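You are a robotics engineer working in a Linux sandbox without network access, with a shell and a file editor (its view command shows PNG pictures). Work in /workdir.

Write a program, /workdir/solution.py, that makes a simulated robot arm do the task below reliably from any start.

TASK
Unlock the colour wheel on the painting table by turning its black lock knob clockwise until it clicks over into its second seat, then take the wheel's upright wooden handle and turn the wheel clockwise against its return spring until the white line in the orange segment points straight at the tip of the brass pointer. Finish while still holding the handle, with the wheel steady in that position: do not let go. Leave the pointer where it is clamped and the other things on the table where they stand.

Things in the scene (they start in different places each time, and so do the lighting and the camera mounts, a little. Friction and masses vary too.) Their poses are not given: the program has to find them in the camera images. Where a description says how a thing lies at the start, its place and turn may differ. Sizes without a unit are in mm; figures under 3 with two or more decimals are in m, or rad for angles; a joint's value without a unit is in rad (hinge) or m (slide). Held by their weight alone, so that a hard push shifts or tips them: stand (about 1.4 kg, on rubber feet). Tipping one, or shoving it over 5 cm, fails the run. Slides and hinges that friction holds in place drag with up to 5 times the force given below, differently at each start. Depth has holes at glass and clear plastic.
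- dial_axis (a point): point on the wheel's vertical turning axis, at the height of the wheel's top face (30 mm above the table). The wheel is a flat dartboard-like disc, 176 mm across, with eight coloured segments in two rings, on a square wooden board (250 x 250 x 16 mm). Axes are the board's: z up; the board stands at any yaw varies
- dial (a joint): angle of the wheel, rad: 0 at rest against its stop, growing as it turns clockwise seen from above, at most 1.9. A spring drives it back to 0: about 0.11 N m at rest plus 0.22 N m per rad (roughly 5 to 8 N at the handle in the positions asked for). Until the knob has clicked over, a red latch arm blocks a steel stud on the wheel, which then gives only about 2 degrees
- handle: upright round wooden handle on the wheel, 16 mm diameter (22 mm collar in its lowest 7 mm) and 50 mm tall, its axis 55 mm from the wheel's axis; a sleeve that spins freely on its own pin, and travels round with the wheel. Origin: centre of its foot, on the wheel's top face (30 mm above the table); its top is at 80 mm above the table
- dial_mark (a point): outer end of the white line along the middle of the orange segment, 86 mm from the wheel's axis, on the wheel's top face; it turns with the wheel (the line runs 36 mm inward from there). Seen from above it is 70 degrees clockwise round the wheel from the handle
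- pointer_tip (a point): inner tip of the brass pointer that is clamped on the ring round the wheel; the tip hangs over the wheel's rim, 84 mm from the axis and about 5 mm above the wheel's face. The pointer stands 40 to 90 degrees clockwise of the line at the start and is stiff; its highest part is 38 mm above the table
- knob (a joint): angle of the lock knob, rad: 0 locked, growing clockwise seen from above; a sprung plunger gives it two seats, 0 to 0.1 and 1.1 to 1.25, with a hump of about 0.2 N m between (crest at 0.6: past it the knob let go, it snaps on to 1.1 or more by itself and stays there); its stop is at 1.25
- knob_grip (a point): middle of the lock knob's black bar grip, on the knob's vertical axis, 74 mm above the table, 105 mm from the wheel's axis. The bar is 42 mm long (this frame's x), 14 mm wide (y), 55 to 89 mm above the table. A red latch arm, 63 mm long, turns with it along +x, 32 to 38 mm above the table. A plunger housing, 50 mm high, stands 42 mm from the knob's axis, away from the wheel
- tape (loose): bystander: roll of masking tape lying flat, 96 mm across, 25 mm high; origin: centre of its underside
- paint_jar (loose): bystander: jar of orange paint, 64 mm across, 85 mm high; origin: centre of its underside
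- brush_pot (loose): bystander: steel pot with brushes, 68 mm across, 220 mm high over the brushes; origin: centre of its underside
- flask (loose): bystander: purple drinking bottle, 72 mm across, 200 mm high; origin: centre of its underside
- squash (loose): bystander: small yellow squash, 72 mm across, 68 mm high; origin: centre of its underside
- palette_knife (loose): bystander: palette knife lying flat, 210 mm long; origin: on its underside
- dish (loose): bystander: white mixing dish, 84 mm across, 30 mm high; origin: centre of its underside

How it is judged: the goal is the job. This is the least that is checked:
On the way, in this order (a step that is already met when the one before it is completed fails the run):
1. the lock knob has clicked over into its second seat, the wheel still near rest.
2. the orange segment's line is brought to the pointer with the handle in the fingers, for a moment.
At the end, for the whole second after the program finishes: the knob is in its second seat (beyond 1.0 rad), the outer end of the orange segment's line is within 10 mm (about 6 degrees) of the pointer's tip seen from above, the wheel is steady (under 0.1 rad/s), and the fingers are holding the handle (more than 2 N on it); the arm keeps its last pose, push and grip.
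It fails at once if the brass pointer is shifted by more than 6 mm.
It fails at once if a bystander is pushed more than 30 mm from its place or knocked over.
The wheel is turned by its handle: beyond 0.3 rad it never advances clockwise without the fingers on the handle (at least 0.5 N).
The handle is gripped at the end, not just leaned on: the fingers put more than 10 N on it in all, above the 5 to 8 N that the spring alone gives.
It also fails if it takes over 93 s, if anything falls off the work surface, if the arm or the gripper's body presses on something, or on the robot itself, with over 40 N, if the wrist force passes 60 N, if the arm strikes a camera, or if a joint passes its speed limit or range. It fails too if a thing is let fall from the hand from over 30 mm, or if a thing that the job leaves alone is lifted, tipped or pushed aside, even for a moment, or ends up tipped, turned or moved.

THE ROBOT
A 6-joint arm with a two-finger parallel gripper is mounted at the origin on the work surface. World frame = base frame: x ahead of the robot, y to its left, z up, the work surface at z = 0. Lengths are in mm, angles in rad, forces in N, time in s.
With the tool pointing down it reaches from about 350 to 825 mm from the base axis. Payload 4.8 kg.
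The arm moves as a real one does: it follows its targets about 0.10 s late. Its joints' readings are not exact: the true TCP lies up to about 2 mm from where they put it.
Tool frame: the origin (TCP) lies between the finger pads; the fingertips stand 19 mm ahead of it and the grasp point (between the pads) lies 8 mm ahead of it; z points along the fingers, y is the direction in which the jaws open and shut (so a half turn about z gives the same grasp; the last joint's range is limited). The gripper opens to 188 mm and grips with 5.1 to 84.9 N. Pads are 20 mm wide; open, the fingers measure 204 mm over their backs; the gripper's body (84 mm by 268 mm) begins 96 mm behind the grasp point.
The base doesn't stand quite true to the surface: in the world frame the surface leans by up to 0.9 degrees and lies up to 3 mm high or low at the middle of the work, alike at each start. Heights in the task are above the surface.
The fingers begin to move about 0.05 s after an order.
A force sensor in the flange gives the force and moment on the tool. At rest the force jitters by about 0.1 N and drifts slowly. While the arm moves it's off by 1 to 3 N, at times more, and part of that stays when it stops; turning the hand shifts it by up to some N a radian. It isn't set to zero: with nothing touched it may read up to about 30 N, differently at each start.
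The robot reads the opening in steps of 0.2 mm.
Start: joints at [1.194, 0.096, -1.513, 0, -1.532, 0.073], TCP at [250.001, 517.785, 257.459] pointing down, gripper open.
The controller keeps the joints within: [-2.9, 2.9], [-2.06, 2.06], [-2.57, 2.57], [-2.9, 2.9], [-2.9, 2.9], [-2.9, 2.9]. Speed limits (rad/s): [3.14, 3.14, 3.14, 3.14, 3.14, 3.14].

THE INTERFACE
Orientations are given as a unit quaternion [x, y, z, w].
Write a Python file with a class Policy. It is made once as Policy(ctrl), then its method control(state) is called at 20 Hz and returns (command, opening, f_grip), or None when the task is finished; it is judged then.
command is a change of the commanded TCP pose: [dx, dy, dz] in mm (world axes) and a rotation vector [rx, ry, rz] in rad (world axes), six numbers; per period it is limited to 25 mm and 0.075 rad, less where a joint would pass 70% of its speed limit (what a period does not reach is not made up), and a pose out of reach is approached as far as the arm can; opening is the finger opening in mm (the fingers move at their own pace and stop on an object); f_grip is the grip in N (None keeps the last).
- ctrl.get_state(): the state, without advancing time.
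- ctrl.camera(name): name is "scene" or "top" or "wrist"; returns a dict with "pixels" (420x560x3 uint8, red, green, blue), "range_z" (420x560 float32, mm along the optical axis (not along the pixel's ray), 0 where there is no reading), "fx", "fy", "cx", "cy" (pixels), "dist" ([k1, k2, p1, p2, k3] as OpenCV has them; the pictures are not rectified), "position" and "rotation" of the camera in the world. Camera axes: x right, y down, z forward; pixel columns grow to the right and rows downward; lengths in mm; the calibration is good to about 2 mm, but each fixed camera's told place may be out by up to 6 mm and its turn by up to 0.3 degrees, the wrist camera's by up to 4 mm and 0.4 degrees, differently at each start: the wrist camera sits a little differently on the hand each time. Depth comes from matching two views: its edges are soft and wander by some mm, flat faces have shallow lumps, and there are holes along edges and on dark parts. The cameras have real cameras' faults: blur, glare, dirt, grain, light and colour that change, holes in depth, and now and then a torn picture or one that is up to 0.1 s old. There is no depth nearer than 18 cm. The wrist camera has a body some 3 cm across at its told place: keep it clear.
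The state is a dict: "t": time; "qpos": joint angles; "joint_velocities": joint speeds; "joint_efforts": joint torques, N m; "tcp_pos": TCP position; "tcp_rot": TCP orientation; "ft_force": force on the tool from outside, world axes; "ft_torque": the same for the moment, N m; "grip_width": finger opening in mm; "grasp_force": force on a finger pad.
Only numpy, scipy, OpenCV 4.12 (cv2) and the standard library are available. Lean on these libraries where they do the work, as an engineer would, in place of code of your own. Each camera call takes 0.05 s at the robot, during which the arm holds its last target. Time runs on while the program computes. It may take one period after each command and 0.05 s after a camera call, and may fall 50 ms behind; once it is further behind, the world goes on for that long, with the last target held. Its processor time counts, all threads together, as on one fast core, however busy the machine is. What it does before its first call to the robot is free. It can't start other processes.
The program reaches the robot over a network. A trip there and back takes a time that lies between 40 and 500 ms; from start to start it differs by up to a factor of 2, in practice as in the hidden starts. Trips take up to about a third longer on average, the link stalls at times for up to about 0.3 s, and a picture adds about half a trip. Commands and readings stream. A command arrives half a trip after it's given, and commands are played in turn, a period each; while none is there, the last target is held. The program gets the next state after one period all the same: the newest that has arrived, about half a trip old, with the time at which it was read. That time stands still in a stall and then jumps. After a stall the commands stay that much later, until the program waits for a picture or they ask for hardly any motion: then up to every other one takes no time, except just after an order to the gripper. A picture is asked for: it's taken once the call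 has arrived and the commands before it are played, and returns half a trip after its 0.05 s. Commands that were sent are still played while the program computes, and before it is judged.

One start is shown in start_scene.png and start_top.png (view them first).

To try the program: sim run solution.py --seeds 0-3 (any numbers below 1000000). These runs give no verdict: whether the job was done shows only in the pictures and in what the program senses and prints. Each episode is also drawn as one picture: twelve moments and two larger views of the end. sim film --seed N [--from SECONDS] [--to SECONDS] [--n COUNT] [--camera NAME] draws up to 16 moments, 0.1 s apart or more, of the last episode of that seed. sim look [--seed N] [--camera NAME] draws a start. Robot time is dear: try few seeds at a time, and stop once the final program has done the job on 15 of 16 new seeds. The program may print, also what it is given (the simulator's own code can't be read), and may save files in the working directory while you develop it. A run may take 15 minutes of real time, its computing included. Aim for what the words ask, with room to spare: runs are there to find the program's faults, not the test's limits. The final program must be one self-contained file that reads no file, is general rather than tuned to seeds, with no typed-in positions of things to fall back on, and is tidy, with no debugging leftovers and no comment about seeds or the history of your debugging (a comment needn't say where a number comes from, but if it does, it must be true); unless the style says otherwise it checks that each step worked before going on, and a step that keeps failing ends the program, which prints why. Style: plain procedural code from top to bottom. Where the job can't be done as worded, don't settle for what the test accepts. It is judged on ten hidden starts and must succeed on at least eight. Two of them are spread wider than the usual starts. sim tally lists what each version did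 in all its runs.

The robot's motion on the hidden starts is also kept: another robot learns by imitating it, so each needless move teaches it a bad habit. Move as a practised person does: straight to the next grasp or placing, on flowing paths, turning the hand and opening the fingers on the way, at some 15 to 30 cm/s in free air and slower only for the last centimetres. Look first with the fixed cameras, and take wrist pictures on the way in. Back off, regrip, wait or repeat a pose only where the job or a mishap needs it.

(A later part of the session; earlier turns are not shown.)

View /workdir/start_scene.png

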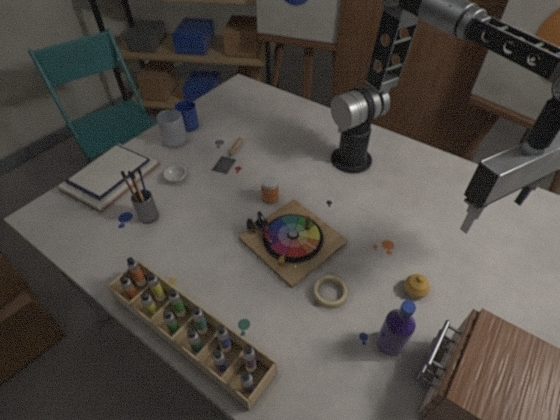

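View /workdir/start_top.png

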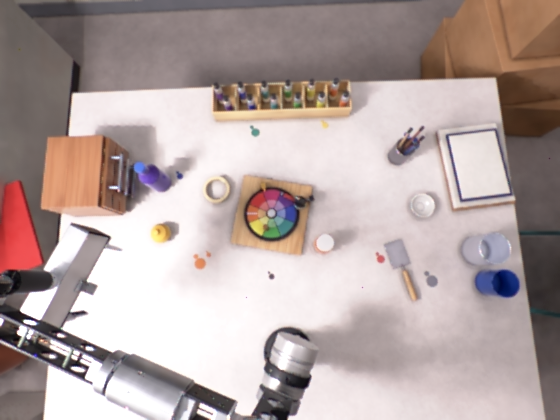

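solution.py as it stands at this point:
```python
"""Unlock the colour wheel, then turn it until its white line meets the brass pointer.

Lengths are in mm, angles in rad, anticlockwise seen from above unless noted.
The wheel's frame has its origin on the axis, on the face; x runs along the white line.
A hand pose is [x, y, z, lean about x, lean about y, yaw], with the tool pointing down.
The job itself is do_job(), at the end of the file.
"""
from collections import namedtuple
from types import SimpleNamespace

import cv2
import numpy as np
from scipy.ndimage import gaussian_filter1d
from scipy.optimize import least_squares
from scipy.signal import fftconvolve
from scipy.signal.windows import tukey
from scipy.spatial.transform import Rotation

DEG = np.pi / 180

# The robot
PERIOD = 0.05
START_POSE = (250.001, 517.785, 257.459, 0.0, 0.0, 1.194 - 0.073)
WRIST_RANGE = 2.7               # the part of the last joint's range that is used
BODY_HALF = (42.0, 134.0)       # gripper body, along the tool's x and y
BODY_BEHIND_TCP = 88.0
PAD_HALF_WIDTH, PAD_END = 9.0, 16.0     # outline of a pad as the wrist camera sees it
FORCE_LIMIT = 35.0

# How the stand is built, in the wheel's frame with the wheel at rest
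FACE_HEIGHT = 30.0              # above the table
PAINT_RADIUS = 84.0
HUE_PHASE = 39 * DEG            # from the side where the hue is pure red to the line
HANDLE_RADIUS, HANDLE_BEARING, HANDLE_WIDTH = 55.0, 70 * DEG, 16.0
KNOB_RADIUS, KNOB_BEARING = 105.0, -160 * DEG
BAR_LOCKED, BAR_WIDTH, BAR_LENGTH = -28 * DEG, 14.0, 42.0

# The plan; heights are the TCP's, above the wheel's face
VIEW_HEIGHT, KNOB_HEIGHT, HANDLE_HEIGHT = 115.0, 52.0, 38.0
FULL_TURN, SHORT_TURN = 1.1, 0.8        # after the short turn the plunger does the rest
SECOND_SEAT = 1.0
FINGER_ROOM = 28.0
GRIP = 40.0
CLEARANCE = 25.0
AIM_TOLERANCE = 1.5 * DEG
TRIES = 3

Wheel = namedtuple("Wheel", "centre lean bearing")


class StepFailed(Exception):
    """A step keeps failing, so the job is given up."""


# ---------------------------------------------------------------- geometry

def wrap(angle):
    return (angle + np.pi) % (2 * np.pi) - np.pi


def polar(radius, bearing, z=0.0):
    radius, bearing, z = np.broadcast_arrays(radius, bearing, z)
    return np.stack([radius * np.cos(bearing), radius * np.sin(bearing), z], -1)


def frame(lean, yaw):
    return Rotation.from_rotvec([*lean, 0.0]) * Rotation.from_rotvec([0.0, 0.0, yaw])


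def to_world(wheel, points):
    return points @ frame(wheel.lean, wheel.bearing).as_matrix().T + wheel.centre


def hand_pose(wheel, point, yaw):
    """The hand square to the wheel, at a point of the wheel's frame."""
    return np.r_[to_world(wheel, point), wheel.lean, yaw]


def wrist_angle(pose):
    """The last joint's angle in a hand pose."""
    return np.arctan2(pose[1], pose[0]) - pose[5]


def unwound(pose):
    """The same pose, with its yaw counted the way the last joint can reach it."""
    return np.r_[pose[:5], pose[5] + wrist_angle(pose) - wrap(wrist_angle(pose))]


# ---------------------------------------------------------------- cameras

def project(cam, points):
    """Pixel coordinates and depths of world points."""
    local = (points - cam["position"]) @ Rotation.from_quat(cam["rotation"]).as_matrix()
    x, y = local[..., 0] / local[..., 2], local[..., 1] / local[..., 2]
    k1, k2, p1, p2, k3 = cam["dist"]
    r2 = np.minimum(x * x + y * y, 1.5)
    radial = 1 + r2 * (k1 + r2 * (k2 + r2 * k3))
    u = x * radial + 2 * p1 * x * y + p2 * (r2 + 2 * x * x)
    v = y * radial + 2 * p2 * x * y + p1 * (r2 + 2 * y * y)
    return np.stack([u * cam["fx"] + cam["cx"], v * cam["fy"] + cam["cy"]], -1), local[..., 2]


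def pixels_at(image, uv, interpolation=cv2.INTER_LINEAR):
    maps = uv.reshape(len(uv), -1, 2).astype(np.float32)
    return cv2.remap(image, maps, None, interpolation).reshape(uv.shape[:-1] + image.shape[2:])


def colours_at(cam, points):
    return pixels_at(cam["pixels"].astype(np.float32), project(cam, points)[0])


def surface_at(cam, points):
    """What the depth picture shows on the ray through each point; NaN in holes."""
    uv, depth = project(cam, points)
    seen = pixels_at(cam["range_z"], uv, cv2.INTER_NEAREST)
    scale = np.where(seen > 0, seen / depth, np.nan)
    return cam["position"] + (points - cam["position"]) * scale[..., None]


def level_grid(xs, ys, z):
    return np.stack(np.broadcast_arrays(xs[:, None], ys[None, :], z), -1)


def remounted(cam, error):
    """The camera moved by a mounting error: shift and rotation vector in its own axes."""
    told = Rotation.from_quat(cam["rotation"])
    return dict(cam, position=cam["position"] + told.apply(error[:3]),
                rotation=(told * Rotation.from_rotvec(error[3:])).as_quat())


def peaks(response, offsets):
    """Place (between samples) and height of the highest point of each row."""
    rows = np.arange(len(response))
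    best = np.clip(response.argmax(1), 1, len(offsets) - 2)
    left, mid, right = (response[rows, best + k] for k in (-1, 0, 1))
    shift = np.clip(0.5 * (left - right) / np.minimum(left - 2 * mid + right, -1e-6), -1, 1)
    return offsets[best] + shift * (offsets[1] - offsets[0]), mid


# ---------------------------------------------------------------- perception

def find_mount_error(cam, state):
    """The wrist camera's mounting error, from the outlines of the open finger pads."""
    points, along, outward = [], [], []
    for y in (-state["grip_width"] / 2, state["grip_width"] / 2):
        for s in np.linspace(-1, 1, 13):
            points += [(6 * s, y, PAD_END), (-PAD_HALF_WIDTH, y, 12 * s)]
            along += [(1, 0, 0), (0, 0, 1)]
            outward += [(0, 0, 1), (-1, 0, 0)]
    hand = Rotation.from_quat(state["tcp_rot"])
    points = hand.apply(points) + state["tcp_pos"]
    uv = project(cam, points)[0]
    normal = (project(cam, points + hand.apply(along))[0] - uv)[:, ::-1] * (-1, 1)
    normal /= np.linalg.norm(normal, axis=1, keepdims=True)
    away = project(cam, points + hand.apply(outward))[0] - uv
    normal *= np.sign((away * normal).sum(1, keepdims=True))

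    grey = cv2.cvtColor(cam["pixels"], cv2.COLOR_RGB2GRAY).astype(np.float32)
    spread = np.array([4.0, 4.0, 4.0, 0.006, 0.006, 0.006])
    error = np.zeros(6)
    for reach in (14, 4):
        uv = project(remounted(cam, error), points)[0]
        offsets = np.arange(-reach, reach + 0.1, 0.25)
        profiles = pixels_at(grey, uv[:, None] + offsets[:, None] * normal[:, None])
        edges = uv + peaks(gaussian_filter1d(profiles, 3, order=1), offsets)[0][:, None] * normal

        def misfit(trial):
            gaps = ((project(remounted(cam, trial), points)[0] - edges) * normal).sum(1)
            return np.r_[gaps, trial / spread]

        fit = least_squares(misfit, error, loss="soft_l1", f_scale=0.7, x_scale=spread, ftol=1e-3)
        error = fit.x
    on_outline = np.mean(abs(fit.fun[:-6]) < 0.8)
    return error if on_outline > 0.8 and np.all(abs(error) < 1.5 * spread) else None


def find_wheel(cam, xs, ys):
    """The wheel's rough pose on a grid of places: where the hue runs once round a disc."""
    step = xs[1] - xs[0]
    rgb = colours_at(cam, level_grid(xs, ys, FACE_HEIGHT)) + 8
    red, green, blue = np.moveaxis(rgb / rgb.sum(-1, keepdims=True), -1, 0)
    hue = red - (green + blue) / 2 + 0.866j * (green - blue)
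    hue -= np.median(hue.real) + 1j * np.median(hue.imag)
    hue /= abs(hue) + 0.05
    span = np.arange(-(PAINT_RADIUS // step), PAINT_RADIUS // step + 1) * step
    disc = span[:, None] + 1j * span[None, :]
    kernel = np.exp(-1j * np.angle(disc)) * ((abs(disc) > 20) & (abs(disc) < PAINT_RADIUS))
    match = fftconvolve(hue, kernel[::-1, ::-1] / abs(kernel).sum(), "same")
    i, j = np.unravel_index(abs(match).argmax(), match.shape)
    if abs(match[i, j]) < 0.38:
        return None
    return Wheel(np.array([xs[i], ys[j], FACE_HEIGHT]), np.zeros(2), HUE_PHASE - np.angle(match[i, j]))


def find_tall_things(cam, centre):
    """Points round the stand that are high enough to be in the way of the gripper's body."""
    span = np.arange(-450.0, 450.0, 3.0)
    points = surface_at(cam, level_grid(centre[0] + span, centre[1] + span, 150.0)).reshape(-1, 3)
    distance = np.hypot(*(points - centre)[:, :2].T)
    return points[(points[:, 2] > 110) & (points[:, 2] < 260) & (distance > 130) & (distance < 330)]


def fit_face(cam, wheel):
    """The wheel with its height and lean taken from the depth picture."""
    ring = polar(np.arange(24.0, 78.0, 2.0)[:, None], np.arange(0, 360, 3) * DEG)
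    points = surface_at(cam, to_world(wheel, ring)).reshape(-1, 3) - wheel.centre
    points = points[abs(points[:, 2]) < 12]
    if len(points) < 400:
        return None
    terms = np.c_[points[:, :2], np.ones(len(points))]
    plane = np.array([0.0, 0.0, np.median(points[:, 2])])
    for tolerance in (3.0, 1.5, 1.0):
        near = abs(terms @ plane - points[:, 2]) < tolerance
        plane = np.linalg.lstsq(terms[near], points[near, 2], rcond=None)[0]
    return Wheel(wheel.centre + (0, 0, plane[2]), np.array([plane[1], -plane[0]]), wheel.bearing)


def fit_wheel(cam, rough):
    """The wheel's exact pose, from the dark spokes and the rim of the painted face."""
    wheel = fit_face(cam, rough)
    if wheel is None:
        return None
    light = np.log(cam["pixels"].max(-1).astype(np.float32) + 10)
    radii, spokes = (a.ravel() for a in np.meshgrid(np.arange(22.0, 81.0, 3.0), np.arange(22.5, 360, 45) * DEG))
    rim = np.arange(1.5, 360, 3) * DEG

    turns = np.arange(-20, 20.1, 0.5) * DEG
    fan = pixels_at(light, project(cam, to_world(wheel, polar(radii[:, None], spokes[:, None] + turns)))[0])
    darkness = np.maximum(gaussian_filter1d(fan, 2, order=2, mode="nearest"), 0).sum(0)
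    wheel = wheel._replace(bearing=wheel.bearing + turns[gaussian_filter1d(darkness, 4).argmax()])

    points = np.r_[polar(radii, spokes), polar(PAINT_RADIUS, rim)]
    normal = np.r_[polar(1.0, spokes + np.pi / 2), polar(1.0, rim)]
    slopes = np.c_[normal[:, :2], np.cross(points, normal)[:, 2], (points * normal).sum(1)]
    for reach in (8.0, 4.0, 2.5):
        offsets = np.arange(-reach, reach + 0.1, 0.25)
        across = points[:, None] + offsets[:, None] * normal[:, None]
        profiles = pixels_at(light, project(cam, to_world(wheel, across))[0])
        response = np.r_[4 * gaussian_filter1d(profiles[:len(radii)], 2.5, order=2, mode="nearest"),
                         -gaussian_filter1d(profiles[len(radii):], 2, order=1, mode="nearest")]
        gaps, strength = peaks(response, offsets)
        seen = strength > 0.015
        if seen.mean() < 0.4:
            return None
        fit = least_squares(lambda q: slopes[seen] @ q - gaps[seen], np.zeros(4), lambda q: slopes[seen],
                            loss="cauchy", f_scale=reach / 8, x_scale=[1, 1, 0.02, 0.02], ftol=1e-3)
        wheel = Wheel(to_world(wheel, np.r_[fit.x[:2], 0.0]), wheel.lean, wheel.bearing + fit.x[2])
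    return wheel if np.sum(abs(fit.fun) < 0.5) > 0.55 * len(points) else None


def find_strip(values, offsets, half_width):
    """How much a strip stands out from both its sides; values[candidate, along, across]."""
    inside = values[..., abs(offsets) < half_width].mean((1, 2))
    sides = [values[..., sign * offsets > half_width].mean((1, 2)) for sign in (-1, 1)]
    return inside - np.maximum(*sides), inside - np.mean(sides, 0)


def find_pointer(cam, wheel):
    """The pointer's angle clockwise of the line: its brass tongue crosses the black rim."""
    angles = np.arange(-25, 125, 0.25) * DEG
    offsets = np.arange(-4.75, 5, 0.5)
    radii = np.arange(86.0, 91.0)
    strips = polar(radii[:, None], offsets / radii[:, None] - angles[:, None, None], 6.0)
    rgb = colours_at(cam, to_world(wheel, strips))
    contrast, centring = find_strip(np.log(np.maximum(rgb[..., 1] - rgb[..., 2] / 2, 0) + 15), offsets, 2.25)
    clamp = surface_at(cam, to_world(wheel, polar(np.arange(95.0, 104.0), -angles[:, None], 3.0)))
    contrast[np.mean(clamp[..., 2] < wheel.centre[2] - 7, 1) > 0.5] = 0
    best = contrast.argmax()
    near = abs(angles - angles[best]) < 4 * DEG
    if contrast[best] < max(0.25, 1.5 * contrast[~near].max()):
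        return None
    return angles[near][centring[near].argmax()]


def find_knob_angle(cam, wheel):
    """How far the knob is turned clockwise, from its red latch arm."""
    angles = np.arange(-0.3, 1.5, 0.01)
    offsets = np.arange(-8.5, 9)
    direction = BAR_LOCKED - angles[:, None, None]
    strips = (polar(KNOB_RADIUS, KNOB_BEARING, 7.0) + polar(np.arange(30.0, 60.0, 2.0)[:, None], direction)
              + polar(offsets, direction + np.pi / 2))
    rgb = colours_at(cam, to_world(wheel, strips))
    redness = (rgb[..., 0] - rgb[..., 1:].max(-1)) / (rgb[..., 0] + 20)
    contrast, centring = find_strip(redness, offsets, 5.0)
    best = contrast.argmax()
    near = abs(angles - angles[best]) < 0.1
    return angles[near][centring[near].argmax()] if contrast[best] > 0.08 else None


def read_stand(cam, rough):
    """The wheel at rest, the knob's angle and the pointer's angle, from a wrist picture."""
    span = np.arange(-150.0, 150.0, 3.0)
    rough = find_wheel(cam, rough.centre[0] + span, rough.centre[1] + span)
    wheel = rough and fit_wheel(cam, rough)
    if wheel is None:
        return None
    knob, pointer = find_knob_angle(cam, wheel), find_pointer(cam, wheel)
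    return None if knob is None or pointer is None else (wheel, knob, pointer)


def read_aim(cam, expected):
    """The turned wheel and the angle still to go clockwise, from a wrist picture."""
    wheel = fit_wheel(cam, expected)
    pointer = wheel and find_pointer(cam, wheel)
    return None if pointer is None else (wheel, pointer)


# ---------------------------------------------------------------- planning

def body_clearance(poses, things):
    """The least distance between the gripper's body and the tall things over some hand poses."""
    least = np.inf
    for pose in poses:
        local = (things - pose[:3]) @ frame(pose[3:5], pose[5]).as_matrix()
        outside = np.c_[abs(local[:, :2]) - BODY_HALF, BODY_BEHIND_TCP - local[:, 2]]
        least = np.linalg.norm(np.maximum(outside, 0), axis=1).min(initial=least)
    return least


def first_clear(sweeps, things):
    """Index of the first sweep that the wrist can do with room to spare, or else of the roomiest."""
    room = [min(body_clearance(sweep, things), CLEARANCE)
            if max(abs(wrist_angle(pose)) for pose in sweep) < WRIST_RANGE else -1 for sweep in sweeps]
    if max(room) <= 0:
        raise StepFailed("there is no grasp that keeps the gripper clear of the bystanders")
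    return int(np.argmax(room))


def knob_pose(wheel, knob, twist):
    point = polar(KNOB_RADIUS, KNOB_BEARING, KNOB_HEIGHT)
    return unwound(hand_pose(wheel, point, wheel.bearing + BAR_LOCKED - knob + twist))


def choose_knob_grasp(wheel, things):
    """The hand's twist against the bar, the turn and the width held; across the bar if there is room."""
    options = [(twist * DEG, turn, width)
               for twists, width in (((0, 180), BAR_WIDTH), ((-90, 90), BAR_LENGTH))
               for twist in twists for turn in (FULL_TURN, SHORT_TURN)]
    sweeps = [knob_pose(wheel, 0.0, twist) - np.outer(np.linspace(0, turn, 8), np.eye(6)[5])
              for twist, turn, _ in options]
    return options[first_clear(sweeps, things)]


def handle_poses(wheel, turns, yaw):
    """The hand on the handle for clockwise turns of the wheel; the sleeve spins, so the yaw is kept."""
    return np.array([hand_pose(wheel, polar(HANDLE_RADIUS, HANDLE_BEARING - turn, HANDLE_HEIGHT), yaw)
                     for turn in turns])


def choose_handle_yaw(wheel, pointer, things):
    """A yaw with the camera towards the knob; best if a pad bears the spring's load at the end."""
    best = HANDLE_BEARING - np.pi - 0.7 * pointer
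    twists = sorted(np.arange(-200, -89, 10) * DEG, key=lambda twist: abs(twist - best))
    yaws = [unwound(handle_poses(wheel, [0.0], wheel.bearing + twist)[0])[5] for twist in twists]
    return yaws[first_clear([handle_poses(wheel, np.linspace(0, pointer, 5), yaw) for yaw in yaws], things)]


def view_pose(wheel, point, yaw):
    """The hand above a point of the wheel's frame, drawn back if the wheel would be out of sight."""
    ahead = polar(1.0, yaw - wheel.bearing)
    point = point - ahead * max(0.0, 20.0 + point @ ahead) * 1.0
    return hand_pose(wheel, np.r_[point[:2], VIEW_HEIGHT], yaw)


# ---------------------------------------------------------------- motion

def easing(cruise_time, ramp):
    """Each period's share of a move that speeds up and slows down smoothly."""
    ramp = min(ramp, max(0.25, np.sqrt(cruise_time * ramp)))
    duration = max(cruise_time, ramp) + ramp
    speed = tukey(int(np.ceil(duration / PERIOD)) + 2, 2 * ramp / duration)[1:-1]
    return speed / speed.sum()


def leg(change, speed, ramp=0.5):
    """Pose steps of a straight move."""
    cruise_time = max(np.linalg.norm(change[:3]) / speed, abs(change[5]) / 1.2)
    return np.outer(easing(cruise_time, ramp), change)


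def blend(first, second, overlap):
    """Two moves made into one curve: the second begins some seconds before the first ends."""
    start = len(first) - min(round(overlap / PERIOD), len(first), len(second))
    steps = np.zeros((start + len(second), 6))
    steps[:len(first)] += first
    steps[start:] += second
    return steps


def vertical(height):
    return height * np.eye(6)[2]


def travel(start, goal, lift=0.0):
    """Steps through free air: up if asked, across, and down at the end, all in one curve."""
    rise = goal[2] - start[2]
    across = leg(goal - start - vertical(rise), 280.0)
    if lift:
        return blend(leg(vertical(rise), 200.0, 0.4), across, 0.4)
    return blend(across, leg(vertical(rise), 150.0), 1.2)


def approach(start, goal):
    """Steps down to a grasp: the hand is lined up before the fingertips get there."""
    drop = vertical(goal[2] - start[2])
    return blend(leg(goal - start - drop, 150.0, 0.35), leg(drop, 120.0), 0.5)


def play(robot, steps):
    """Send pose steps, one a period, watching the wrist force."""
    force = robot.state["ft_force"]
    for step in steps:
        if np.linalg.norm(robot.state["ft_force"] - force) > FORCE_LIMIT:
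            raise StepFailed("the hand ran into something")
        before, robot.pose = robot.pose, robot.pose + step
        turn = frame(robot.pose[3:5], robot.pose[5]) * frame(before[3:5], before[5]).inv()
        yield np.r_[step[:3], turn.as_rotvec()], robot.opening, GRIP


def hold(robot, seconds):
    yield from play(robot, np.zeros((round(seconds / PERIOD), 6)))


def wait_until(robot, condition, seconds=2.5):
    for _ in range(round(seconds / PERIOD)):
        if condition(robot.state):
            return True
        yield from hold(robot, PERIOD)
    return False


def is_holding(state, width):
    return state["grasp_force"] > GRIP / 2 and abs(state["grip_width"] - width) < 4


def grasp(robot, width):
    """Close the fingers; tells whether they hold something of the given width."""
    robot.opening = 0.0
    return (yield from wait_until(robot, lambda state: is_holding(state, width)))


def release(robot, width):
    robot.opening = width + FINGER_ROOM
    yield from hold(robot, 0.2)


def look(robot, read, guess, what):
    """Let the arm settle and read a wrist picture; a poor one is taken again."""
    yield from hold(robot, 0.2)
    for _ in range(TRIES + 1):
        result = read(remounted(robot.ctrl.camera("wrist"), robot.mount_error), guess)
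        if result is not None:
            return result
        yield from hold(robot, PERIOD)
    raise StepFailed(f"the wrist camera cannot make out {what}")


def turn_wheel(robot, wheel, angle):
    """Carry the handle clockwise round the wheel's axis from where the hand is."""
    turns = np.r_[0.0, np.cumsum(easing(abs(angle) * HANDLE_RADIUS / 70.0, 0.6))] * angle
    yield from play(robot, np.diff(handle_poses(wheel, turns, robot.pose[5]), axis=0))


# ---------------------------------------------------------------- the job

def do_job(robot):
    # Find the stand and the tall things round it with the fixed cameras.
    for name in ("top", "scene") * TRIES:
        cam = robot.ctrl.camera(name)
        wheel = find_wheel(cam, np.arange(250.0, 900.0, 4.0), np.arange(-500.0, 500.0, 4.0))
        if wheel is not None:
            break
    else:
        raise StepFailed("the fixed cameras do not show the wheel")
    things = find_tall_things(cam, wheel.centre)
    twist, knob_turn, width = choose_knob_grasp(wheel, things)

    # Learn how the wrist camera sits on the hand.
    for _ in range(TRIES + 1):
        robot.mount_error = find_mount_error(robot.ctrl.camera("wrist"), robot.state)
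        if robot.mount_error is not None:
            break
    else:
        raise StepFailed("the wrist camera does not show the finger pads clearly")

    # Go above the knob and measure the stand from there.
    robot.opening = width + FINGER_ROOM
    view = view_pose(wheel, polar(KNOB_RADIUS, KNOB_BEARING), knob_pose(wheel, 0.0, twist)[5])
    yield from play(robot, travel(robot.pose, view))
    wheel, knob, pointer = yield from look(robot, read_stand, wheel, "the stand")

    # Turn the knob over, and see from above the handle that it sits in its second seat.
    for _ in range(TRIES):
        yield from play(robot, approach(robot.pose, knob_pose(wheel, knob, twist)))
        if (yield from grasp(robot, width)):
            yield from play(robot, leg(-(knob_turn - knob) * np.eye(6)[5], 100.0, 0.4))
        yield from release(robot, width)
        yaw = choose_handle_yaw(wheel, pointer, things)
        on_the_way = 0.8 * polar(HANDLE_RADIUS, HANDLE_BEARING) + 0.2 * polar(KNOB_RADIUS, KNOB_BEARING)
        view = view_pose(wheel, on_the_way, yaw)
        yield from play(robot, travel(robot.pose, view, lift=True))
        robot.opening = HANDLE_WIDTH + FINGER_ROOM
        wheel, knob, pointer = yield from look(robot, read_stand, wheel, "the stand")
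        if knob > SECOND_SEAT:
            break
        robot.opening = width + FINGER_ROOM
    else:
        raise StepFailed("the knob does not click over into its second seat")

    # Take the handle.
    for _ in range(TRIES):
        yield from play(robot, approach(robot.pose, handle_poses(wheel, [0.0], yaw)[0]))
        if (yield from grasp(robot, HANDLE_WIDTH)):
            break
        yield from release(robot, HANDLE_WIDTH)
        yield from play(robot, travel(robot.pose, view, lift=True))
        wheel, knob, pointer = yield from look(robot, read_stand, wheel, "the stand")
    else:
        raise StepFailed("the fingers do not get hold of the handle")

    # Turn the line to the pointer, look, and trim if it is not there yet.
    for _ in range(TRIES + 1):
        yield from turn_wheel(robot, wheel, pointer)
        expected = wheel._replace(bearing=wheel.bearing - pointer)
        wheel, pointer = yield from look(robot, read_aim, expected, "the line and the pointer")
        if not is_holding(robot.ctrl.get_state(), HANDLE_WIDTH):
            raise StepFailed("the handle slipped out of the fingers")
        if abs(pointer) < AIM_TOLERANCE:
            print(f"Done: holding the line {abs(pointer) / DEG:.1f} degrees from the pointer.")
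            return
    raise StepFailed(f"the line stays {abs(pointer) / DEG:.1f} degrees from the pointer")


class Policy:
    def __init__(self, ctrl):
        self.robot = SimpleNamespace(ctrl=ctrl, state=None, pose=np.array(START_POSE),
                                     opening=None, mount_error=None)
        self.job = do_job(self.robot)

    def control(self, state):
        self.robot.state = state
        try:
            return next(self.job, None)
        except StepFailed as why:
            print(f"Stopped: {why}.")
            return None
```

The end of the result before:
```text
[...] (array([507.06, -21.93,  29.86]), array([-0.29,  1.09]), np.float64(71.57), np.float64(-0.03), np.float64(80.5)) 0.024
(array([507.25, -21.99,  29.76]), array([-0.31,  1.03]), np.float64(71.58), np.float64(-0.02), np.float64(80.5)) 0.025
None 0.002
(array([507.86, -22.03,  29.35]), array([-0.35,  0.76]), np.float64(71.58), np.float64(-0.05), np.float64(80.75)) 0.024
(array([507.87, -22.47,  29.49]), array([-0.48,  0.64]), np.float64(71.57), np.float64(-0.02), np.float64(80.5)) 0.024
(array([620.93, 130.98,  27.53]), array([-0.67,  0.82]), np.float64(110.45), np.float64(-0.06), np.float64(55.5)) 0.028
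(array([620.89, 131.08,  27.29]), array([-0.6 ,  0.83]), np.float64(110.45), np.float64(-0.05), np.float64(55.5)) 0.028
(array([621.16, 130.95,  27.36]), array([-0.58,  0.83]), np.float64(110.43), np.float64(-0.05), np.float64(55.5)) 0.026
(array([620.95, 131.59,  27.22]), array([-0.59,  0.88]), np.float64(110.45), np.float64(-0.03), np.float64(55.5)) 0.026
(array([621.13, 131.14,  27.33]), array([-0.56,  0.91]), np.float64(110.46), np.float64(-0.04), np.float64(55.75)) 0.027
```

```bash
cd /workdir; python3 - <<'E'
s=open('solution.py').read()
s=s.replace("max(0.0, 20.0 + point @ ahead) * 1.0","max(0.0, point @ ahead)")
s=s.replace("0.8 * polar(HANDLE_RADIUS, HANDLE_BEARING) + 0.2 * polar","0.7 * polar(HANDLE_RADIUS, HANDLE_BEARING) + 0.3 * polar")
s=s.replace("room = [min(body_clearance(sweep, things), CLEARANCE)","room = [round(min(body_clearance(sweep, things), CLEARANCE))")
open('solution.py','w').write(s)
E
cat > dev/tail.py <<'E'

import pickle as _pk, os as _os
_P=Policy
class _Ctrl:
    def __init__(s,c,rec): s.c=c; s.rec=rec
    def get_state(s): return s.c.get_state()
    def camera(s,n):
        c=s.c.camera(n); s.rec['cams'].append((n,c,s.c.get_state())); return c
def _wrapf(name,fmt):
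    f=globals()[name]
    def g(*a):
        r=f(*a); print(name, None if r is None else fmt(r)); return r
    globals()[name]=g
_w=lambda w:f"c={w.centre.round(2)} lean={(w.lean/DEG).round(2)} b={w.bearing/DEG:.2f}"
_wrapf('read_stand',lambda r:f"{_w(r[0])} knob={r[1]:.3f} ptr={r[2]/DEG:.2f}")
_wrapf('read_aim',lambda r:f"{_w(r[0])} ptr={r[1]/DEG:.2f}")
_wrapf('choose_knob_grasp',lambda r:r)
_wrapf('find_mount_error',lambda r:r[:3].round(1))
class Policy(_P):
    def __init__(s,ctrl):
        s.rec={'cams':[],'log':[]}; s.raw=ctrl; s.done=0
        _P.__init__(s,_Ctrl(ctrl,s.rec))
    def control(s,st):
        r=_P.control(s,st)
        s.rec['log'].append((st,s.robot.pose.copy(),s.robot.opening))
        if r is None:
            p=s.rec['cams'][0][1]['position']
            n=f"/workdir/data/run_{int(p[0]*10)}_{int(p[2]*10)}.pkl"; _pk.dump(s.rec,open(n,'wb')); print(n,'t',st['t'],'w',round(st['grip_width'],1),'f',round(st['grasp_force'],1))
        return r
E
cat > dev/go.sh <<'E'
cd /workdir; cat solution.py dev/tail.py > dev/rec.py; sim run dev/rec.py --seeds $1
E
bash dev/go.sh 0-1
```

```text
seed 0: ran (18.12 s)
  peaks (forces smoothed over 0.04 s; joint_speed as a share of its limit): {'wrist_N': 21.72, 'joint_speed': 0.46}
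  printed:
    choose_knob_grasp (0.0, 1.1, 14.0)
    find_mount_error [-0.1 -1.7  0.4]
    read_stand c=[507.26 -21.98  29.68] lean=[-0.37  1.06] b=71.63 knob=-0.020 ptr=80.50
    read_stand c=[507.47 -22.6   29.52] lean=[-0.53  0.67] b=71.69 knob=1.090 ptr=80.75
    read_aim c=[507.82 -22.45  29.35] lean=[-0.56  0.63] b=-5.83 ptr=3.25
    read_aim c=[507.83 -22.45  29.35] lean=[-0.58  0.66] b=-8.96 ptr=0.00
    Done: holding the line 0.0 degrees from the pointer.
    /workdir/data/run_2871_11985.pkl t 16.0583 w 14.4 f 40.0
seed 1: ran (16.15 s)
  peaks (forces smoothed over 0.04 s; joint_speed as a share of its limit): {'wrist_N': 20.1, 'joint_speed': 0.44}
  printed:
    choose_knob_grasp (0.0, 1.1, 14.0)
    find_mount_error [ 3.1 -1.  -0.1]
    read_stand c=[620.77 131.13  27.29] lean=[-0.63  0.82] b=110.46 knob=-0.060 ptr=55.75
    read_stand c=[621.   131.1   27.33] lean=[-0.54  0.95] b=110.47 knob=1.090 ptr=55.75
    read_aim c=[621.41 131.48  27.07] lean=[-0.59  0.92] b=58.53 ptr=3.75
    read_aim c=[621.44 131.48  27.08] lean=[-0.58  0.94] b=54.73 ptr=0.00
    Done: holding the line 0.0 degrees from the pointer.
    /workdir/data/run_2689_12204.pkl t 14.3083 w 14.4 f 40.0
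seed 0 drawn, picture: /workdir/pics/film_13_0.png
seed 1 drawn, picture: /workdir/pics/film_13_1.png
2 run
```

View /workdir/pics/film_13_0.png

```bash
cd /workdir; python3 -c "import matplotlib" ; cat > dev/lg.py <<'E'
import sys,pickle,numpy as np
from scipy.spatial.transform import Rotation as R
np.set_printoptions(suppress=True,precision=1,linewidth=200,floatmode='fixed')
d=pickle.load(open(sys.argv[1],'rb')); f0=d['log'][0][0]['ft_force']
for st,p,o in d['log'][int(sys.argv[2])::2]:
    e=R.from_quat(st['tcp_rot']).as_euler('xyz',degrees=True); e[0]=e[0]%360-180
    print(f"{st['t']:.2f}",p[:3],round(np.degrees(p[5]),1),o,'|',st['tcp_pos'],e,'F',st['ft_force']-f0,'Mz %.2f'%st['ft_torque'][2],round(st['grip_width'],1),round(st['grasp_force'],1))
E
python3 dev/lg.py data/run_2871_11985.pkl 56
```

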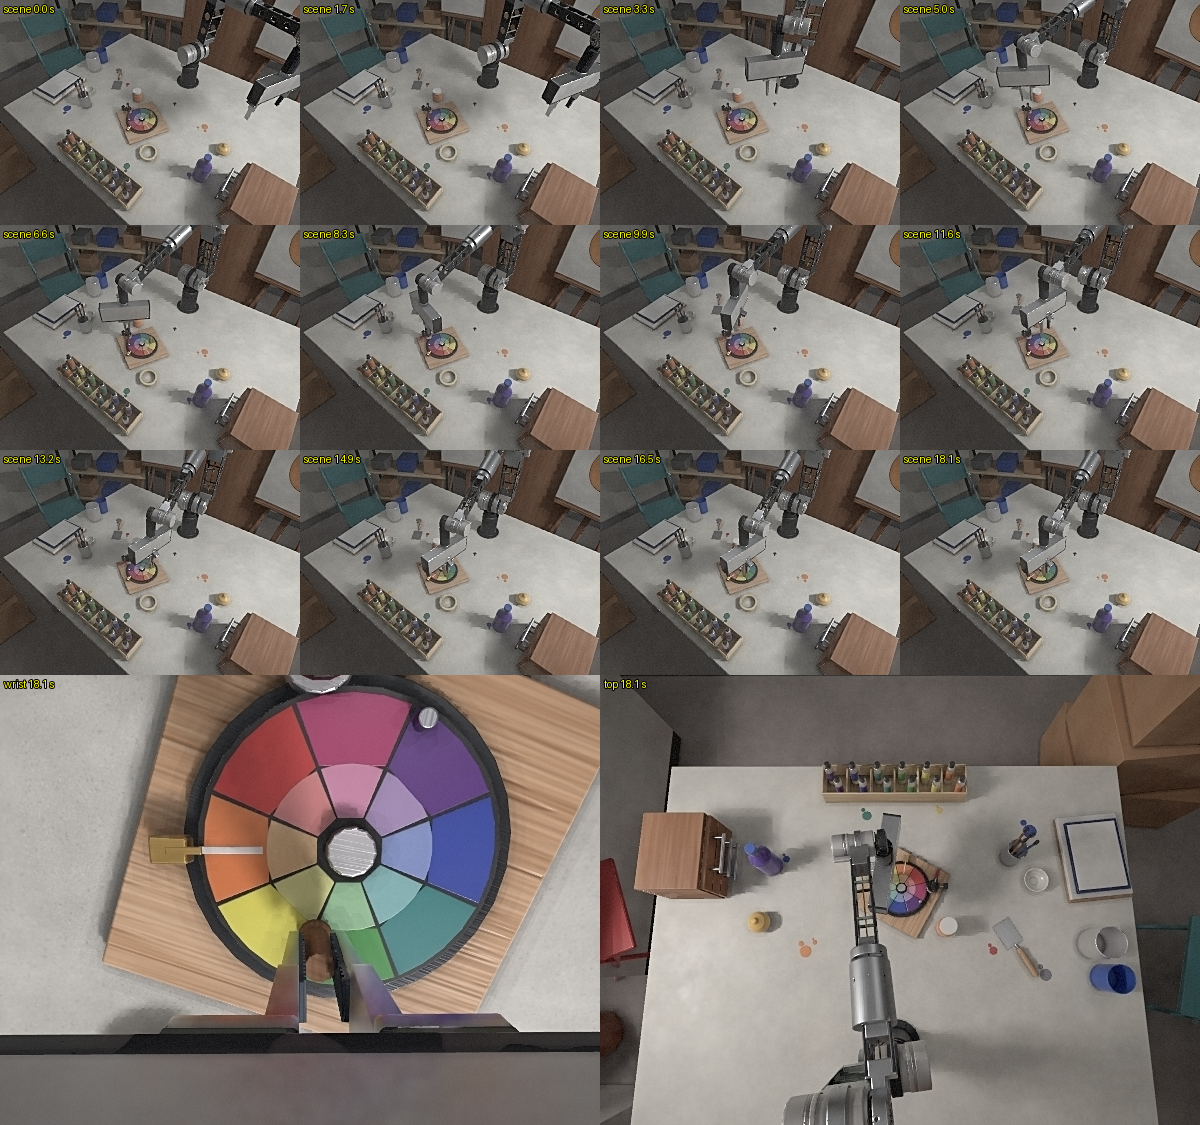

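```text
3.74 [ 509.2 -125.0  149.5] 42.6 42.0 | [456.0  -1.8 226.2] [ 0.0  0.0 46.9] F [ 0.9 -0.7 -0.2] Mz -0.13 42.0 0.0
3.88 [ 510.7 -128.7  145.8] 42.4 42.0 | [469.1 -35.5 206.5] [ 0.1  0.1 45.7] F [2.8 0.6 0.2] Mz -0.14 42.0 0.0
3.92 [ 510.8 -129.0  145.0] 42.4 42.0 | [474.2 -48.2 199.3] [ 0.1  0.1 45.3] F [ 0.6  0.4 -0.8] Mz -0.13 42.0 0.0
4.08 [ 510.8 -129.0  145.0] 42.4 42.0 | [489.1 -85.6 177.9] [ 0.1  0.1 44.0] F [ 3.0 -1.5  0.9] Mz -0.13 42.0 0.0
4.19 [ 510.8 -129.0  145.0] 42.4 42.0 | [ 498.9 -110.9  162.7] [ 0.0  0.1 43.0] F [ 3.0 -1.8 -0.6] Mz -0.14 42.0 0.0
4.88 [ 510.8 -128.8  144.4] 42.6 42.0 | [ 510.7 -130.2  145.2] [-0.0 -0.0 42.4] F [ 1.8 -0.7 -0.1] Mz -0.12 42.0 0.0
4.99 [ 510.9 -128.2  141.7] 43.2 42.0 | [ 510.6 -130.2  145.0] [-0.0  0.0 42.4] F [ 1.8 -1.3 -0.1] Mz -0.14 42.0 0.0
5.08 [ 511.1 -127.4  135.9] 44.0 42.0 | [ 510.7 -129.8  145.0] [-0.0  0.0 42.4] F [ 1.8 -0.9 -0.1] Mz -0.13 42.0 0.0
5.20 [ 511.2 -126.8  127.2] 44.6 42.0 | [ 510.9 -129.4  145.0] [-0.0  0.0 42.4] F [ 1.5 -1.2 -0.2] Mz -0.13 42.0 0.0
5.26 [ 511.2 -126.6  116.4] 44.8 42.0 | [ 510.9 -129.3  145.0] [-0.0  0.0 42.4] F [ 1.6 -1.3  0.2] Mz -0.13 42.0 0.0
5.41 [ 511.2 -126.6  105.4] 44.8 42.0 | [ 510.9 -128.5  143.9] [ 0.1  0.1 42.7] F [ 1.8 -0.3 -0.4] Mz -0.14 42.0 0.0
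5.51 [ 511.2 -126.6   95.4] 44.8 42.0 | [ 510.6 -127.2  141.4] [ 0.3  0.3 43.2] F [ 1.7 -1.3  0.2] Mz -0.14 42.0 0.0
5.59 [ 511.2 -126.6   88.1] 44.8 42.0 | [ 510.7 -126.7  137.8] [ 0.5  0.6 43.8] F [ 0.6 -0.3  0.5] Mz -0.14 42.0 0.0
5.71 [ 511.2 -126.6   83.9] 44.8 42.0 | [ 513.0 -126.7  129.6] [ 0.3  0.8 44.5] F [ 2.9 -2.0  1.2] Mz -0.15 42.0 0.0
5.80 [ 511.2 -126.6   82.4] 44.8 42.0 | [ 514.3 -126.7  119.0] [ 0.2  0.7 44.7] F [ 3.6 -0.7 -0.4] Mz -0.13 42.0 0.0
5.89 [ 511.2 -126.6   82.3] 44.8 0.0 | [ 513.1 -126.6  108.2] [ 0.3  0.9 44.8] F [ 2.1 -2.0  0.4] Mz -0.15 42.0 0.0
6.00 [ 511.2 -126.6   82.3] 44.8 0.0 | [ 512.1 -126.6   97.3] [ 0.4  0.9 44.8] F [2.9 0.5 0.3] Mz -0.15 42.0 0.0
6.10 [ 511.2 -126.6   82.3] 44.8 0.0 | [ 511.7 -126.5   89.5] [ 0.4  1.0 44.8] F [ 2.0  0.6 -0.8] Mz -0.15 42.0 0.0
6.17 [ 511.2 -126.6   82.3] 44.8 0.0 | [ 511.3 -126.5   86.2] [ 0.5  1.0 44.8] F [ 1.4 -0.5 -0.4] Mz -0.16 42.0 0.0
6.30 [ 511.2 -126.6   82.3] 44.8 0.0 | [ 511.4 -126.5   83.1] [ 0.5  1.0 44.8] F [ 1.6 -0.7 -0.7] Mz -0.14 42.0 0.0
6.40 [ 511.2 -126.6   82.3] 44.8 0.0 | [ 511.5 -126.5   82.5] [ 0.5  1.0 44.8] F [ 2.1 -0.4 -0.4] Mz -0.14 36.7 0.0
6.50 [ 511.2 -126.6   82.3] 44.8 0.0 | [ 511.4 -126.5   82.5] [ 0.5  1.0 44.8] F [ 2.2 -0.2 -0.2] Mz -0.15 15.8 0.0
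6.61 [ 511.2 -126.6   82.3] 44.2 0.0 | [ 511.4 -126.5   82.5] [ 0.5  1.0 44.3] F [ 1.9  0.1 -0.3] Mz -0.19 13.8 39.8
6.71 [ 511.2 -126.6   82.3] 41.8 0.0 | [ 511.4 -126.5   82.5] [ 0.5  1.0 44.3] F [ 1.7  0.1 -0.3] Mz -0.19 13.8 39.8
6.78 [ 511.2 -126.6   82.3] 37.0 0.0 | [ 511.4 -126.5   82.5] [ 0.5  1.0 44.3] F [ 1.7  0.6 -0.1] Mz -0.18 13.8 39.8
6.85 [ 511.2 -126.6   82.3] 30.7 0.0 | [ 511.4 -126.5   82.5] [ 0.5  1.0 44.3] F [ 1.9  0.4 -0.1] Mz -0.19 13.8 39.8
7.01 [ 511.2 -126.6   82.3] 24.1 0.0 | [ 511.4 -126.5   82.5] [ 0.5  1.0 44.3] F [ 1.8  0.4 -0.1] Mz -0.18 13.8 39.8
7.11 [ 511.2 -126.6   82.3] 17.6 0.0 | [ 511.4 -126.4   82.5] [ 0.5  1.0 44.3] F [ 1.6  0.7 -0.2] Mz -0.14 13.8 39.8
7.19 [ 511.2 -126.6   82.3] 11.1 0.0 | [ 511.4 -126.5   82.5] [ 0.4  1.0 43.2] F [2.3 0.8 1.5] Mz -0.11 13.8 39.8
7.28 [ 511.2 -126.6   82.3] 4.5 0.0 | [ 511.4 -126.5   82.5] [ 0.4  1.1 40.4] F [ 2.6 -0.4  0.3] Mz -0.11 13.8 39.8
7.38 [ 511.2 -126.6   82.3] -2.0 0.0 | [ 511.5 -126.4   82.5] [ 0.2  1.1 34.7] F [ 3.2 -1.0  0.9] Mz 0.08 13.8 39.8
7.46 [ 511.2 -126.6   82.3] -8.6 0.0 | [ 511.5 -126.4   82.5] [ 0.1  1.1 30.0] F [ 3.4 -0.6  0.3] Mz 0.04 13.8 39.8
7.59 [ 511.2 -126.6   82.3] -14.3 0.0 | [ 511.5 -126.5   82.5] [-0.0  1.1 21.3] F [ 4.2 -2.0 -0.1] Mz 0.01 13.8 39.8
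7.71 [ 511.2 -126.6   82.3] -17.9 0.0 | [ 511.5 -126.5   82.5] [-0.2  1.1 13.7] F [ 4.2 -2.2 -0.0] Mz -0.04 13.8 39.8
7.80 [ 511.2 -126.6   82.3] -19.3 0.0 | [ 511.5 -126.4   82.5] [-0.3  1.1  7.6] F [ 4.9 -3.2  0.6] Mz -0.05 13.8 39.8
7.90 [ 511.2 -126.6   82.3] -19.4 42.0 | [ 511.4 -126.5   82.5] [-0.4  1.1  1.0] F [ 5.0 -3.4  1.2] Mz -0.10 13.8 39.8
8.00 [ 511.2 -126.6   82.3] -19.4 42.0 | [ 511.4 -126.6   82.4] [-0.6  1.0 -6.0] F [ 4.0 -5.4  0.9] Mz -0.08 13.8 39.8
8.10 [ 511.2 -126.6   82.6] -19.4 42.0 | [ 511.4 -126.6   82.5] [ -0.7   0.9 -12.0] F [ 5.2 -5.3  1.2] Mz -0.16 13.8 39.8
8.20 [ 511.2 -126.6   86.2] -19.4 42.0 | [ 511.3 -126.6   82.4] [ -0.7   0.9 -16.5] F [ 4.0 -6.1  1.3] Mz -0.18 13.8 39.8
8.31 [ 511.2 -126.6   95.5] -19.4 42.0 | [ 511.4 -126.6   82.5] [ -0.8   0.8 -18.8] F [ 4.6 -7.1  1.1] Mz -0.05 13.8 39.8
8.40 [ 511.2 -126.6  109.8] -19.4 42.0 | [ 511.3 -126.6   82.3] [ -0.8   0.9 -19.0] F [ 4.2 -6.8  0.4] Mz -0.05 19.1 0.0
8.49 [ 511.1 -126.1  125.2] -19.8 42.0 | [ 511.4 -126.6   82.5] [ -0.8   0.8 -19.2] F [ 5.0 -6.7  0.5] Mz -0.06 36.4 0.0
8.58 [ 510.4 -123.7  137.3] -21.5 42.0 | [ 511.4 -126.6   82.4] [ -0.8   0.8 -19.3] F [ 4.8 -6.5  0.2] Mz -0.05 41.2 0.0
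8.71 [ 509.1 -118.6  143.7] -25.2 42.0 | [ 510.6 -126.5   82.5] [ -0.8   1.0 -19.3] F [ 5.6 -7.4  0.9] Mz -0.05 42.0 0.0
8.79 [ 507.0 -111.0  145.1] -30.7 42.0 | [ 507.1 -126.0   84.6] [ -0.9   1.5 -19.3] F [ 5.5 -6.5 -2.8] Mz -0.07 42.0 0.0
8.88 [ 504.6 -101.9  145.1] -37.2 42.0 | [ 506.7 -126.3   95.6] [ -0.9   1.6 -19.4] F [ 4.3 -6.7 -2.4] Mz -0.05 42.0 0.0
8.97 [502.1 -92.7 145.1] -43.9 42.0 | [ 509.1 -126.7  109.5] [ -0.9   1.3 -19.4] F [ 4.1 -8.8  0.7] Mz -0.06 42.0 0.0
9.08 [499.6 -83.4 145.1] -50.5 42.0 | [ 511.4 -126.8  128.5] [ -0.8   0.8 -20.4] F [ 3.6 -8.6  1.1] Mz -0.05 42.0 0.0
9.19 [497.1 -74.2 145.1] -57.2 42.0 | [ 510.5 -123.3  140.0] [ -0.8   0.7 -23.2] F [ 5.5 -9.4  0.5] Mz -0.04 42.0 0.0
9.30 [494.6 -65.0 145.1] -63.9 42.0 | [ 509.4 -116.7  145.8] [ -0.8   0.6 -28.1] F [ 4.5 -8.7 -1.1] Mz -0.04 42.0 0.0
9.40 [492.2 -55.7 145.1] -70.6 42.0 | [ 509.3 -108.6  148.3] [ -0.8   0.2 -34.0] F [ 2.9 -9.1  1.3] Mz -0.03 42.0 0.0
9.45 [489.7 -46.5 145.1] -77.2 42.0 | [ 508.0 -104.0  148.4] [ -0.8   0.2 -37.3] F [ 4.8 -8.9  0.8] Mz -0.02 42.0 0.0
9.61 [487.2 -37.2 145.1] -83.9 42.0 | [504.1 -89.1 148.3] [ -0.8   0.1 -47.9] F [  5.9 -11.0   1.6] Mz -0.02 42.0 0.0
9.68 [484.9 -28.7 145.1] -90.0 42.0 | [502.3 -82.1 148.4] [ -0.8  -0.0 -53.0] F [  4.6 -11.2   0.1] Mz -0.00 42.0 0.0
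9.79 [483.2 -22.3 145.1] -94.7 42.0 | [499.6 -72.0 148.4] [ -0.8  -0.1 -60.4] F [  2.5 -10.5  -0.1] Mz 0.01 42.0 0.0
9.90 [482.2 -18.6 145.1] -97.3 42.0 | [497.0 -61.9 148.4] [ -0.7  -0.2 -67.7] F [  1.3 -11.0  -0.5] Mz 0.01 42.0 0.0
10.01 [481.8 -17.3 145.1] -98.3 42.0 | [494.4 -51.9 148.5] [ -0.7  -0.3 -74.9] F [  0.5 -10.8  -2.2] Mz 0.02 42.0 0.0
10.10 [481.8 -17.2 145.1] -98.4 44.0 | [492.1 -43.4 148.5] [ -0.7  -0.3 -81.0] F [  2.4 -12.2   0.5] Mz 0.03 42.0 0.0
10.21 [481.8 -17.2 145.1] -98.4 44.0 | [489.6 -33.6 148.5] [ -0.6  -0.4 -87.9] F [ -1.0 -11.9  -0.7] Mz 0.03 42.0 0.0
10.30 [481.7 -16.9 145.1] -98.4 44.0 | [487.7 -26.6 148.5] [ -0.6  -0.4 -92.7] F [  0.3 -13.1   0.5] Mz 0.03 42.0 0.0
11.07 [479.9 -14.0 145.0] -98.4 44.0 | [482.1 -16.3 145.4] [ -1.0  -0.5 -98.3] F [ -0.4 -12.6  -0.2] Mz 0.04 44.0 0.0
11.18 [475.9  -7.1 143.4] -98.4 44.0 | [482.0 -16.8 145.3] [ -1.0  -0.5 -98.3] F [ -1.2 -12.8  -0.5] Mz 0.04 44.0 0.0
11.28 [470.7   1.7 139.0] -98.4 44.0 | [481.9 -17.0 145.3] [ -1.0  -0.5 -98.4] F [ -1.4 -12.8  -0.5] Mz 0.04 44.0 0.0
11.39 [466.6   8.7 131.1] -98.4 44.0 | [481.9 -17.0 145.2] [ -1.0  -0.5 -98.4] F [ -1.2 -12.7  -0.3] Mz 0.04 44.0 0.0
11.49 [464.9  11.6 120.7] -98.4 44.0 | [481.6 -17.0 144.9] [ -1.0  -0.5 -98.4] F [ -0.9 -12.5  -0.9] Mz 0.04 44.0 0.0
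11.59 [464.8  11.8 109.3] -98.4 44.0 | [479.9 -17.0 144.8] [ -1.0  -0.5 -98.7] F [ -0.5 -12.2   0.3] Mz 0.06 44.0 0.0
11.67 [464.8  11.8  97.8] -98.4 44.0 | [476.7 -15.4 144.1] [ -1.0  -0.7 -98.9] F [ -0.4 -17.6   0.8] Mz 0.06 44.0 0.0
11.79 [464.8  11.8  86.7] -98.4 44.0 | [470.9  -1.6 139.6] [ -0.9  -0.5 -98.6] F [ -0.8 -14.1   0.4] Mz 0.04 44.0 0.0
11.89 [464.8  11.8  77.4] -98.4 44.0 | [466.7   7.9 132.4] [ -0.8  -0.5 -98.3] F [ -0.0 -13.7  -0.4] Mz 0.04 44.0 0.0
11.98 [464.8  11.8  71.2] -98.4 44.0 | [464.0  13.8 123.7] [ -0.8  -0.5 -98.0] F [ -0.6 -12.4  -0.7] Mz 0.04 44.0 0.0
12.05 [464.8  11.8  68.3] -98.4 44.0 | [463.2  13.4 118.0] [ -0.7  -0.6 -98.1] F [ -1.0 -12.7   0.1] Mz 0.03 44.0 0.0
12.18 [464.8  11.8  67.7] -98.4 44.0 | [463.6  13.3 102.3] [ -0.6  -0.6 -98.2] F [ -0.3 -12.6  -0.1] Mz 0.05 44.0 0.0
12.29 [464.8  11.8  67.7] -98.4 0.0 | [464.0  13.2  89.5] [ -0.6  -0.6 -98.2] F [ -0.9 -12.1  -0.6] Mz 0.04 44.0 0.0
12.34 [464.8  11.8  67.7] -98.4 0.0 | [464.1  13.2  84.1] [ -0.6  -0.6 -98.2] F [ -0.8 -11.8   0.4] Mz 0.05 44.0 0.0
12.48 [464.8  11.8  67.7] -98.4 0.0 | [464.2  13.1  72.9] [ -0.6  -0.6 -98.2] F [ -0.2 -12.1  -0.0] Mz 0.04 44.0 0.0
12.58 [464.8  11.8  67.7] -98.4 0.0 | [464.4  12.9  69.1] [ -0.6  -0.6 -98.2] F [ -0.1 -12.2  -0.4] Mz 0.05 44.0 0.0
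12.65 [464.8  11.8  67.7] -98.4 0.0 | [464.6  12.7  68.2] [ -0.6  -0.6 -98.3] F [ -0.4 -12.3  -0.1] Mz 0.04 44.0 0.0
12.77 [464.8  11.8  67.7] -98.4 0.0 | [464.8  12.3  67.9] [ -0.6  -0.6 -98.3] F [ -0.4 -12.3   0.1] Mz 0.05 29.1 0.0
12.88 [464.8  11.9  67.7] -98.4 0.0 | [465.1  12.1  67.9] [ -0.5  -0.6 -98.3] F [ -0.3 -11.9   0.6] Mz 0.04 14.4 40.0
12.98 [465.2  12.4  67.7] -98.4 0.0 | [465.1  12.1  67.9] [ -0.5  -0.6 -98.3] F [ -0.3 -11.9   0.6] Mz 0.05 14.4 40.0
13.08 [466.4  13.8  67.7] -98.4 0.0 | [465.1  12.1  67.9] [ -0.5  -0.6 -98.3] F [ -0.2 -11.9   0.6] Mz 0.05 14.4 40.0
13.15 [468.7  16.4  67.6] -98.4 0.0 | [465.1  12.1  67.9] [ -0.5  -0.6 -98.4] F [ -0.1 -12.0   0.5] Mz 0.04 14.4 40.0
13.29 [472.4  19.8  67.5] -98.4 0.0 | [465.1  12.1  67.9] [ -0.5  -0.6 -98.4] F [ -0.4 -11.9   0.5] Mz 0.05 14.4 40.0
13.39 [477.3  23.5  67.5] -98.4 0.0 | [465.1  12.1  67.9] [ -0.5  -0.6 -98.4] F [ -0.1 -12.0   0.6] Mz 0.05 14.4 40.0
13.47 [483.0  26.8  67.4] -98.4 0.0 | [465.1  12.1  67.8] [ -0.6  -0.6 -98.4] F [ -0.7 -11.7   4.0] Mz 0.04 14.4 40.0
13.55 [489.1  29.4  67.3] -98.4 0.0 | [465.1  12.1  67.6] [ -0.6  -0.6 -98.5] F [ -1.5 -10.9  11.7] Mz 0.05 14.4 40.0
13.68 [495.5  31.3  67.2] -98.4 0.0 | [466.2  13.3  67.4] [ -0.7  -0.7 -98.6] F [ -6.5 -11.3  17.2] Mz 0.02 14.4 40.0
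13.78 [502.0  32.4  67.1] -98.4 0.0 | [469.4  16.6  67.4] [ -0.8  -0.7 -98.6] F [ -8.0 -10.0  18.5] Mz 0.01 14.4 40.0
13.87 [508.7  32.7  67.0] -98.4 0.0 | [472.9  19.7  67.3] [ -0.8  -0.7 -98.6] F [-9.9 -8.5 19.1] Mz 0.01 14.4 40.0
13.98 [515.3  32.2  66.9] -98.4 0.0 | [479.0  24.1  67.2] [ -0.9  -0.7 -98.6] F [-10.4  -6.8  20.2] Mz -0.00 14.4 40.0
14.07 [521.6  31.0  66.9] -98.4 0.0 | [484.4  27.0  67.1] [ -0.9  -0.7 -98.5] F [-9.3 -5.1 19.3] Mz -0.01 14.4 40.0
14.19 [527.0  29.3  66.8] -98.4 0.0 | [491.7  29.9  67.1] [ -0.9  -0.6 -98.5] F [-8.9 -5.3 18.1] Mz -0.00 14.4 40.0
14.28 [531.0  27.7  66.8] -98.4 0.0 | [497.7  31.5  67.0] [ -0.9  -0.6 -98.5] F [-8.3 -4.5 17.5] Mz -0.01 14.4 40.0
14.37 [533.4  26.5  66.8] -98.4 0.0 | [503.4  32.3  66.9] [ -0.8  -0.6 -98.5] F [-7.9 -4.7 17.0] Mz -0.00 14.4 40.0
14.45 [534.4  25.9  66.8] -98.4 0.0 | [509.0  32.7  66.8] [ -0.8  -0.6 -98.5] F [-7.4 -7.8 16.2] Mz 0.01 14.4 40.0
14.58 [534.6  25.8  66.8] -98.4 0.0 | [517.8  32.0  66.7] [ -0.8  -0.6 -98.4] F [-7.1 -9.6 16.1] Mz 0.02 14.4 40.0
14.69 [534.6  25.8  66.8] -98.4 0.0 | [523.7  30.6  66.6] [ -0.8  -0.6 -98.4] F [-7.2 -8.8 16.5] Mz 0.02 14.4 40.0
14.77 [534.6  25.8  66.8] -98.4 0.0 | [527.1  29.5  66.6] [ -0.8  -0.6 -98.4] F [-7.1 -8.2 17.5] Mz 0.02 14.4 40.0
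15.44 [534.8  25.7  66.8] -98.4 0.0 | [532.5  27.2  66.6] [ -0.8  -0.6 -98.4] F [-7.6 -8.5 16.9] Mz 0.01 14.4 40.0
15.55 [535.5  25.4  66.8] -98.4 0.0 | [532.5  27.2  66.5] [ -0.8  -0.6 -98.4] F [-7.4 -8.7 16.8] Mz 0.02 14.4 40.0
15.63 [536.5  24.9  66.8] -98.4 0.0 | [532.5  27.2  66.6] [ -0.8  -0.6 -98.4] F [-7.3 -8.5 16.8] Mz 0.01 14.4 40.0
15.71 [537.2  24.5  66.7] -98.4 0.0 | [532.5  27.2  66.5] [ -0.8  -0.6 -98.4] F [-7.3 -8.4 17.0] Mz 0.02 14.4 40.0
15.78 [537.4  24.4  66.7] -98.4 0.0 | [532.4  27.2  66.5] [ -0.8  -0.6 -98.4] F [-7.3 -8.5 16.9] Mz 0.01 14.4 40.0
15.95 [537.4  24.4  66.7] -98.4 0.0 | [532.8  27.1  66.6] [ -0.8  -0.6 -98.4] F [-7.4 -8.5 16.9] Mz 0.00 14.4 40.0
16.02 [537.4  24.4  66.7] -98.4 0.0 | [533.0  27.0  66.6] [ -0.8  -0.6 -98.4] F [-7.6 -8.6 17.2] Mz 0.02 14.4 40.0
Traceback (most recent call last):
  File "<string>", line 1, in <module>
    import matplotlib
ModuleNotFoundError: No module named 'matplotlib'
```

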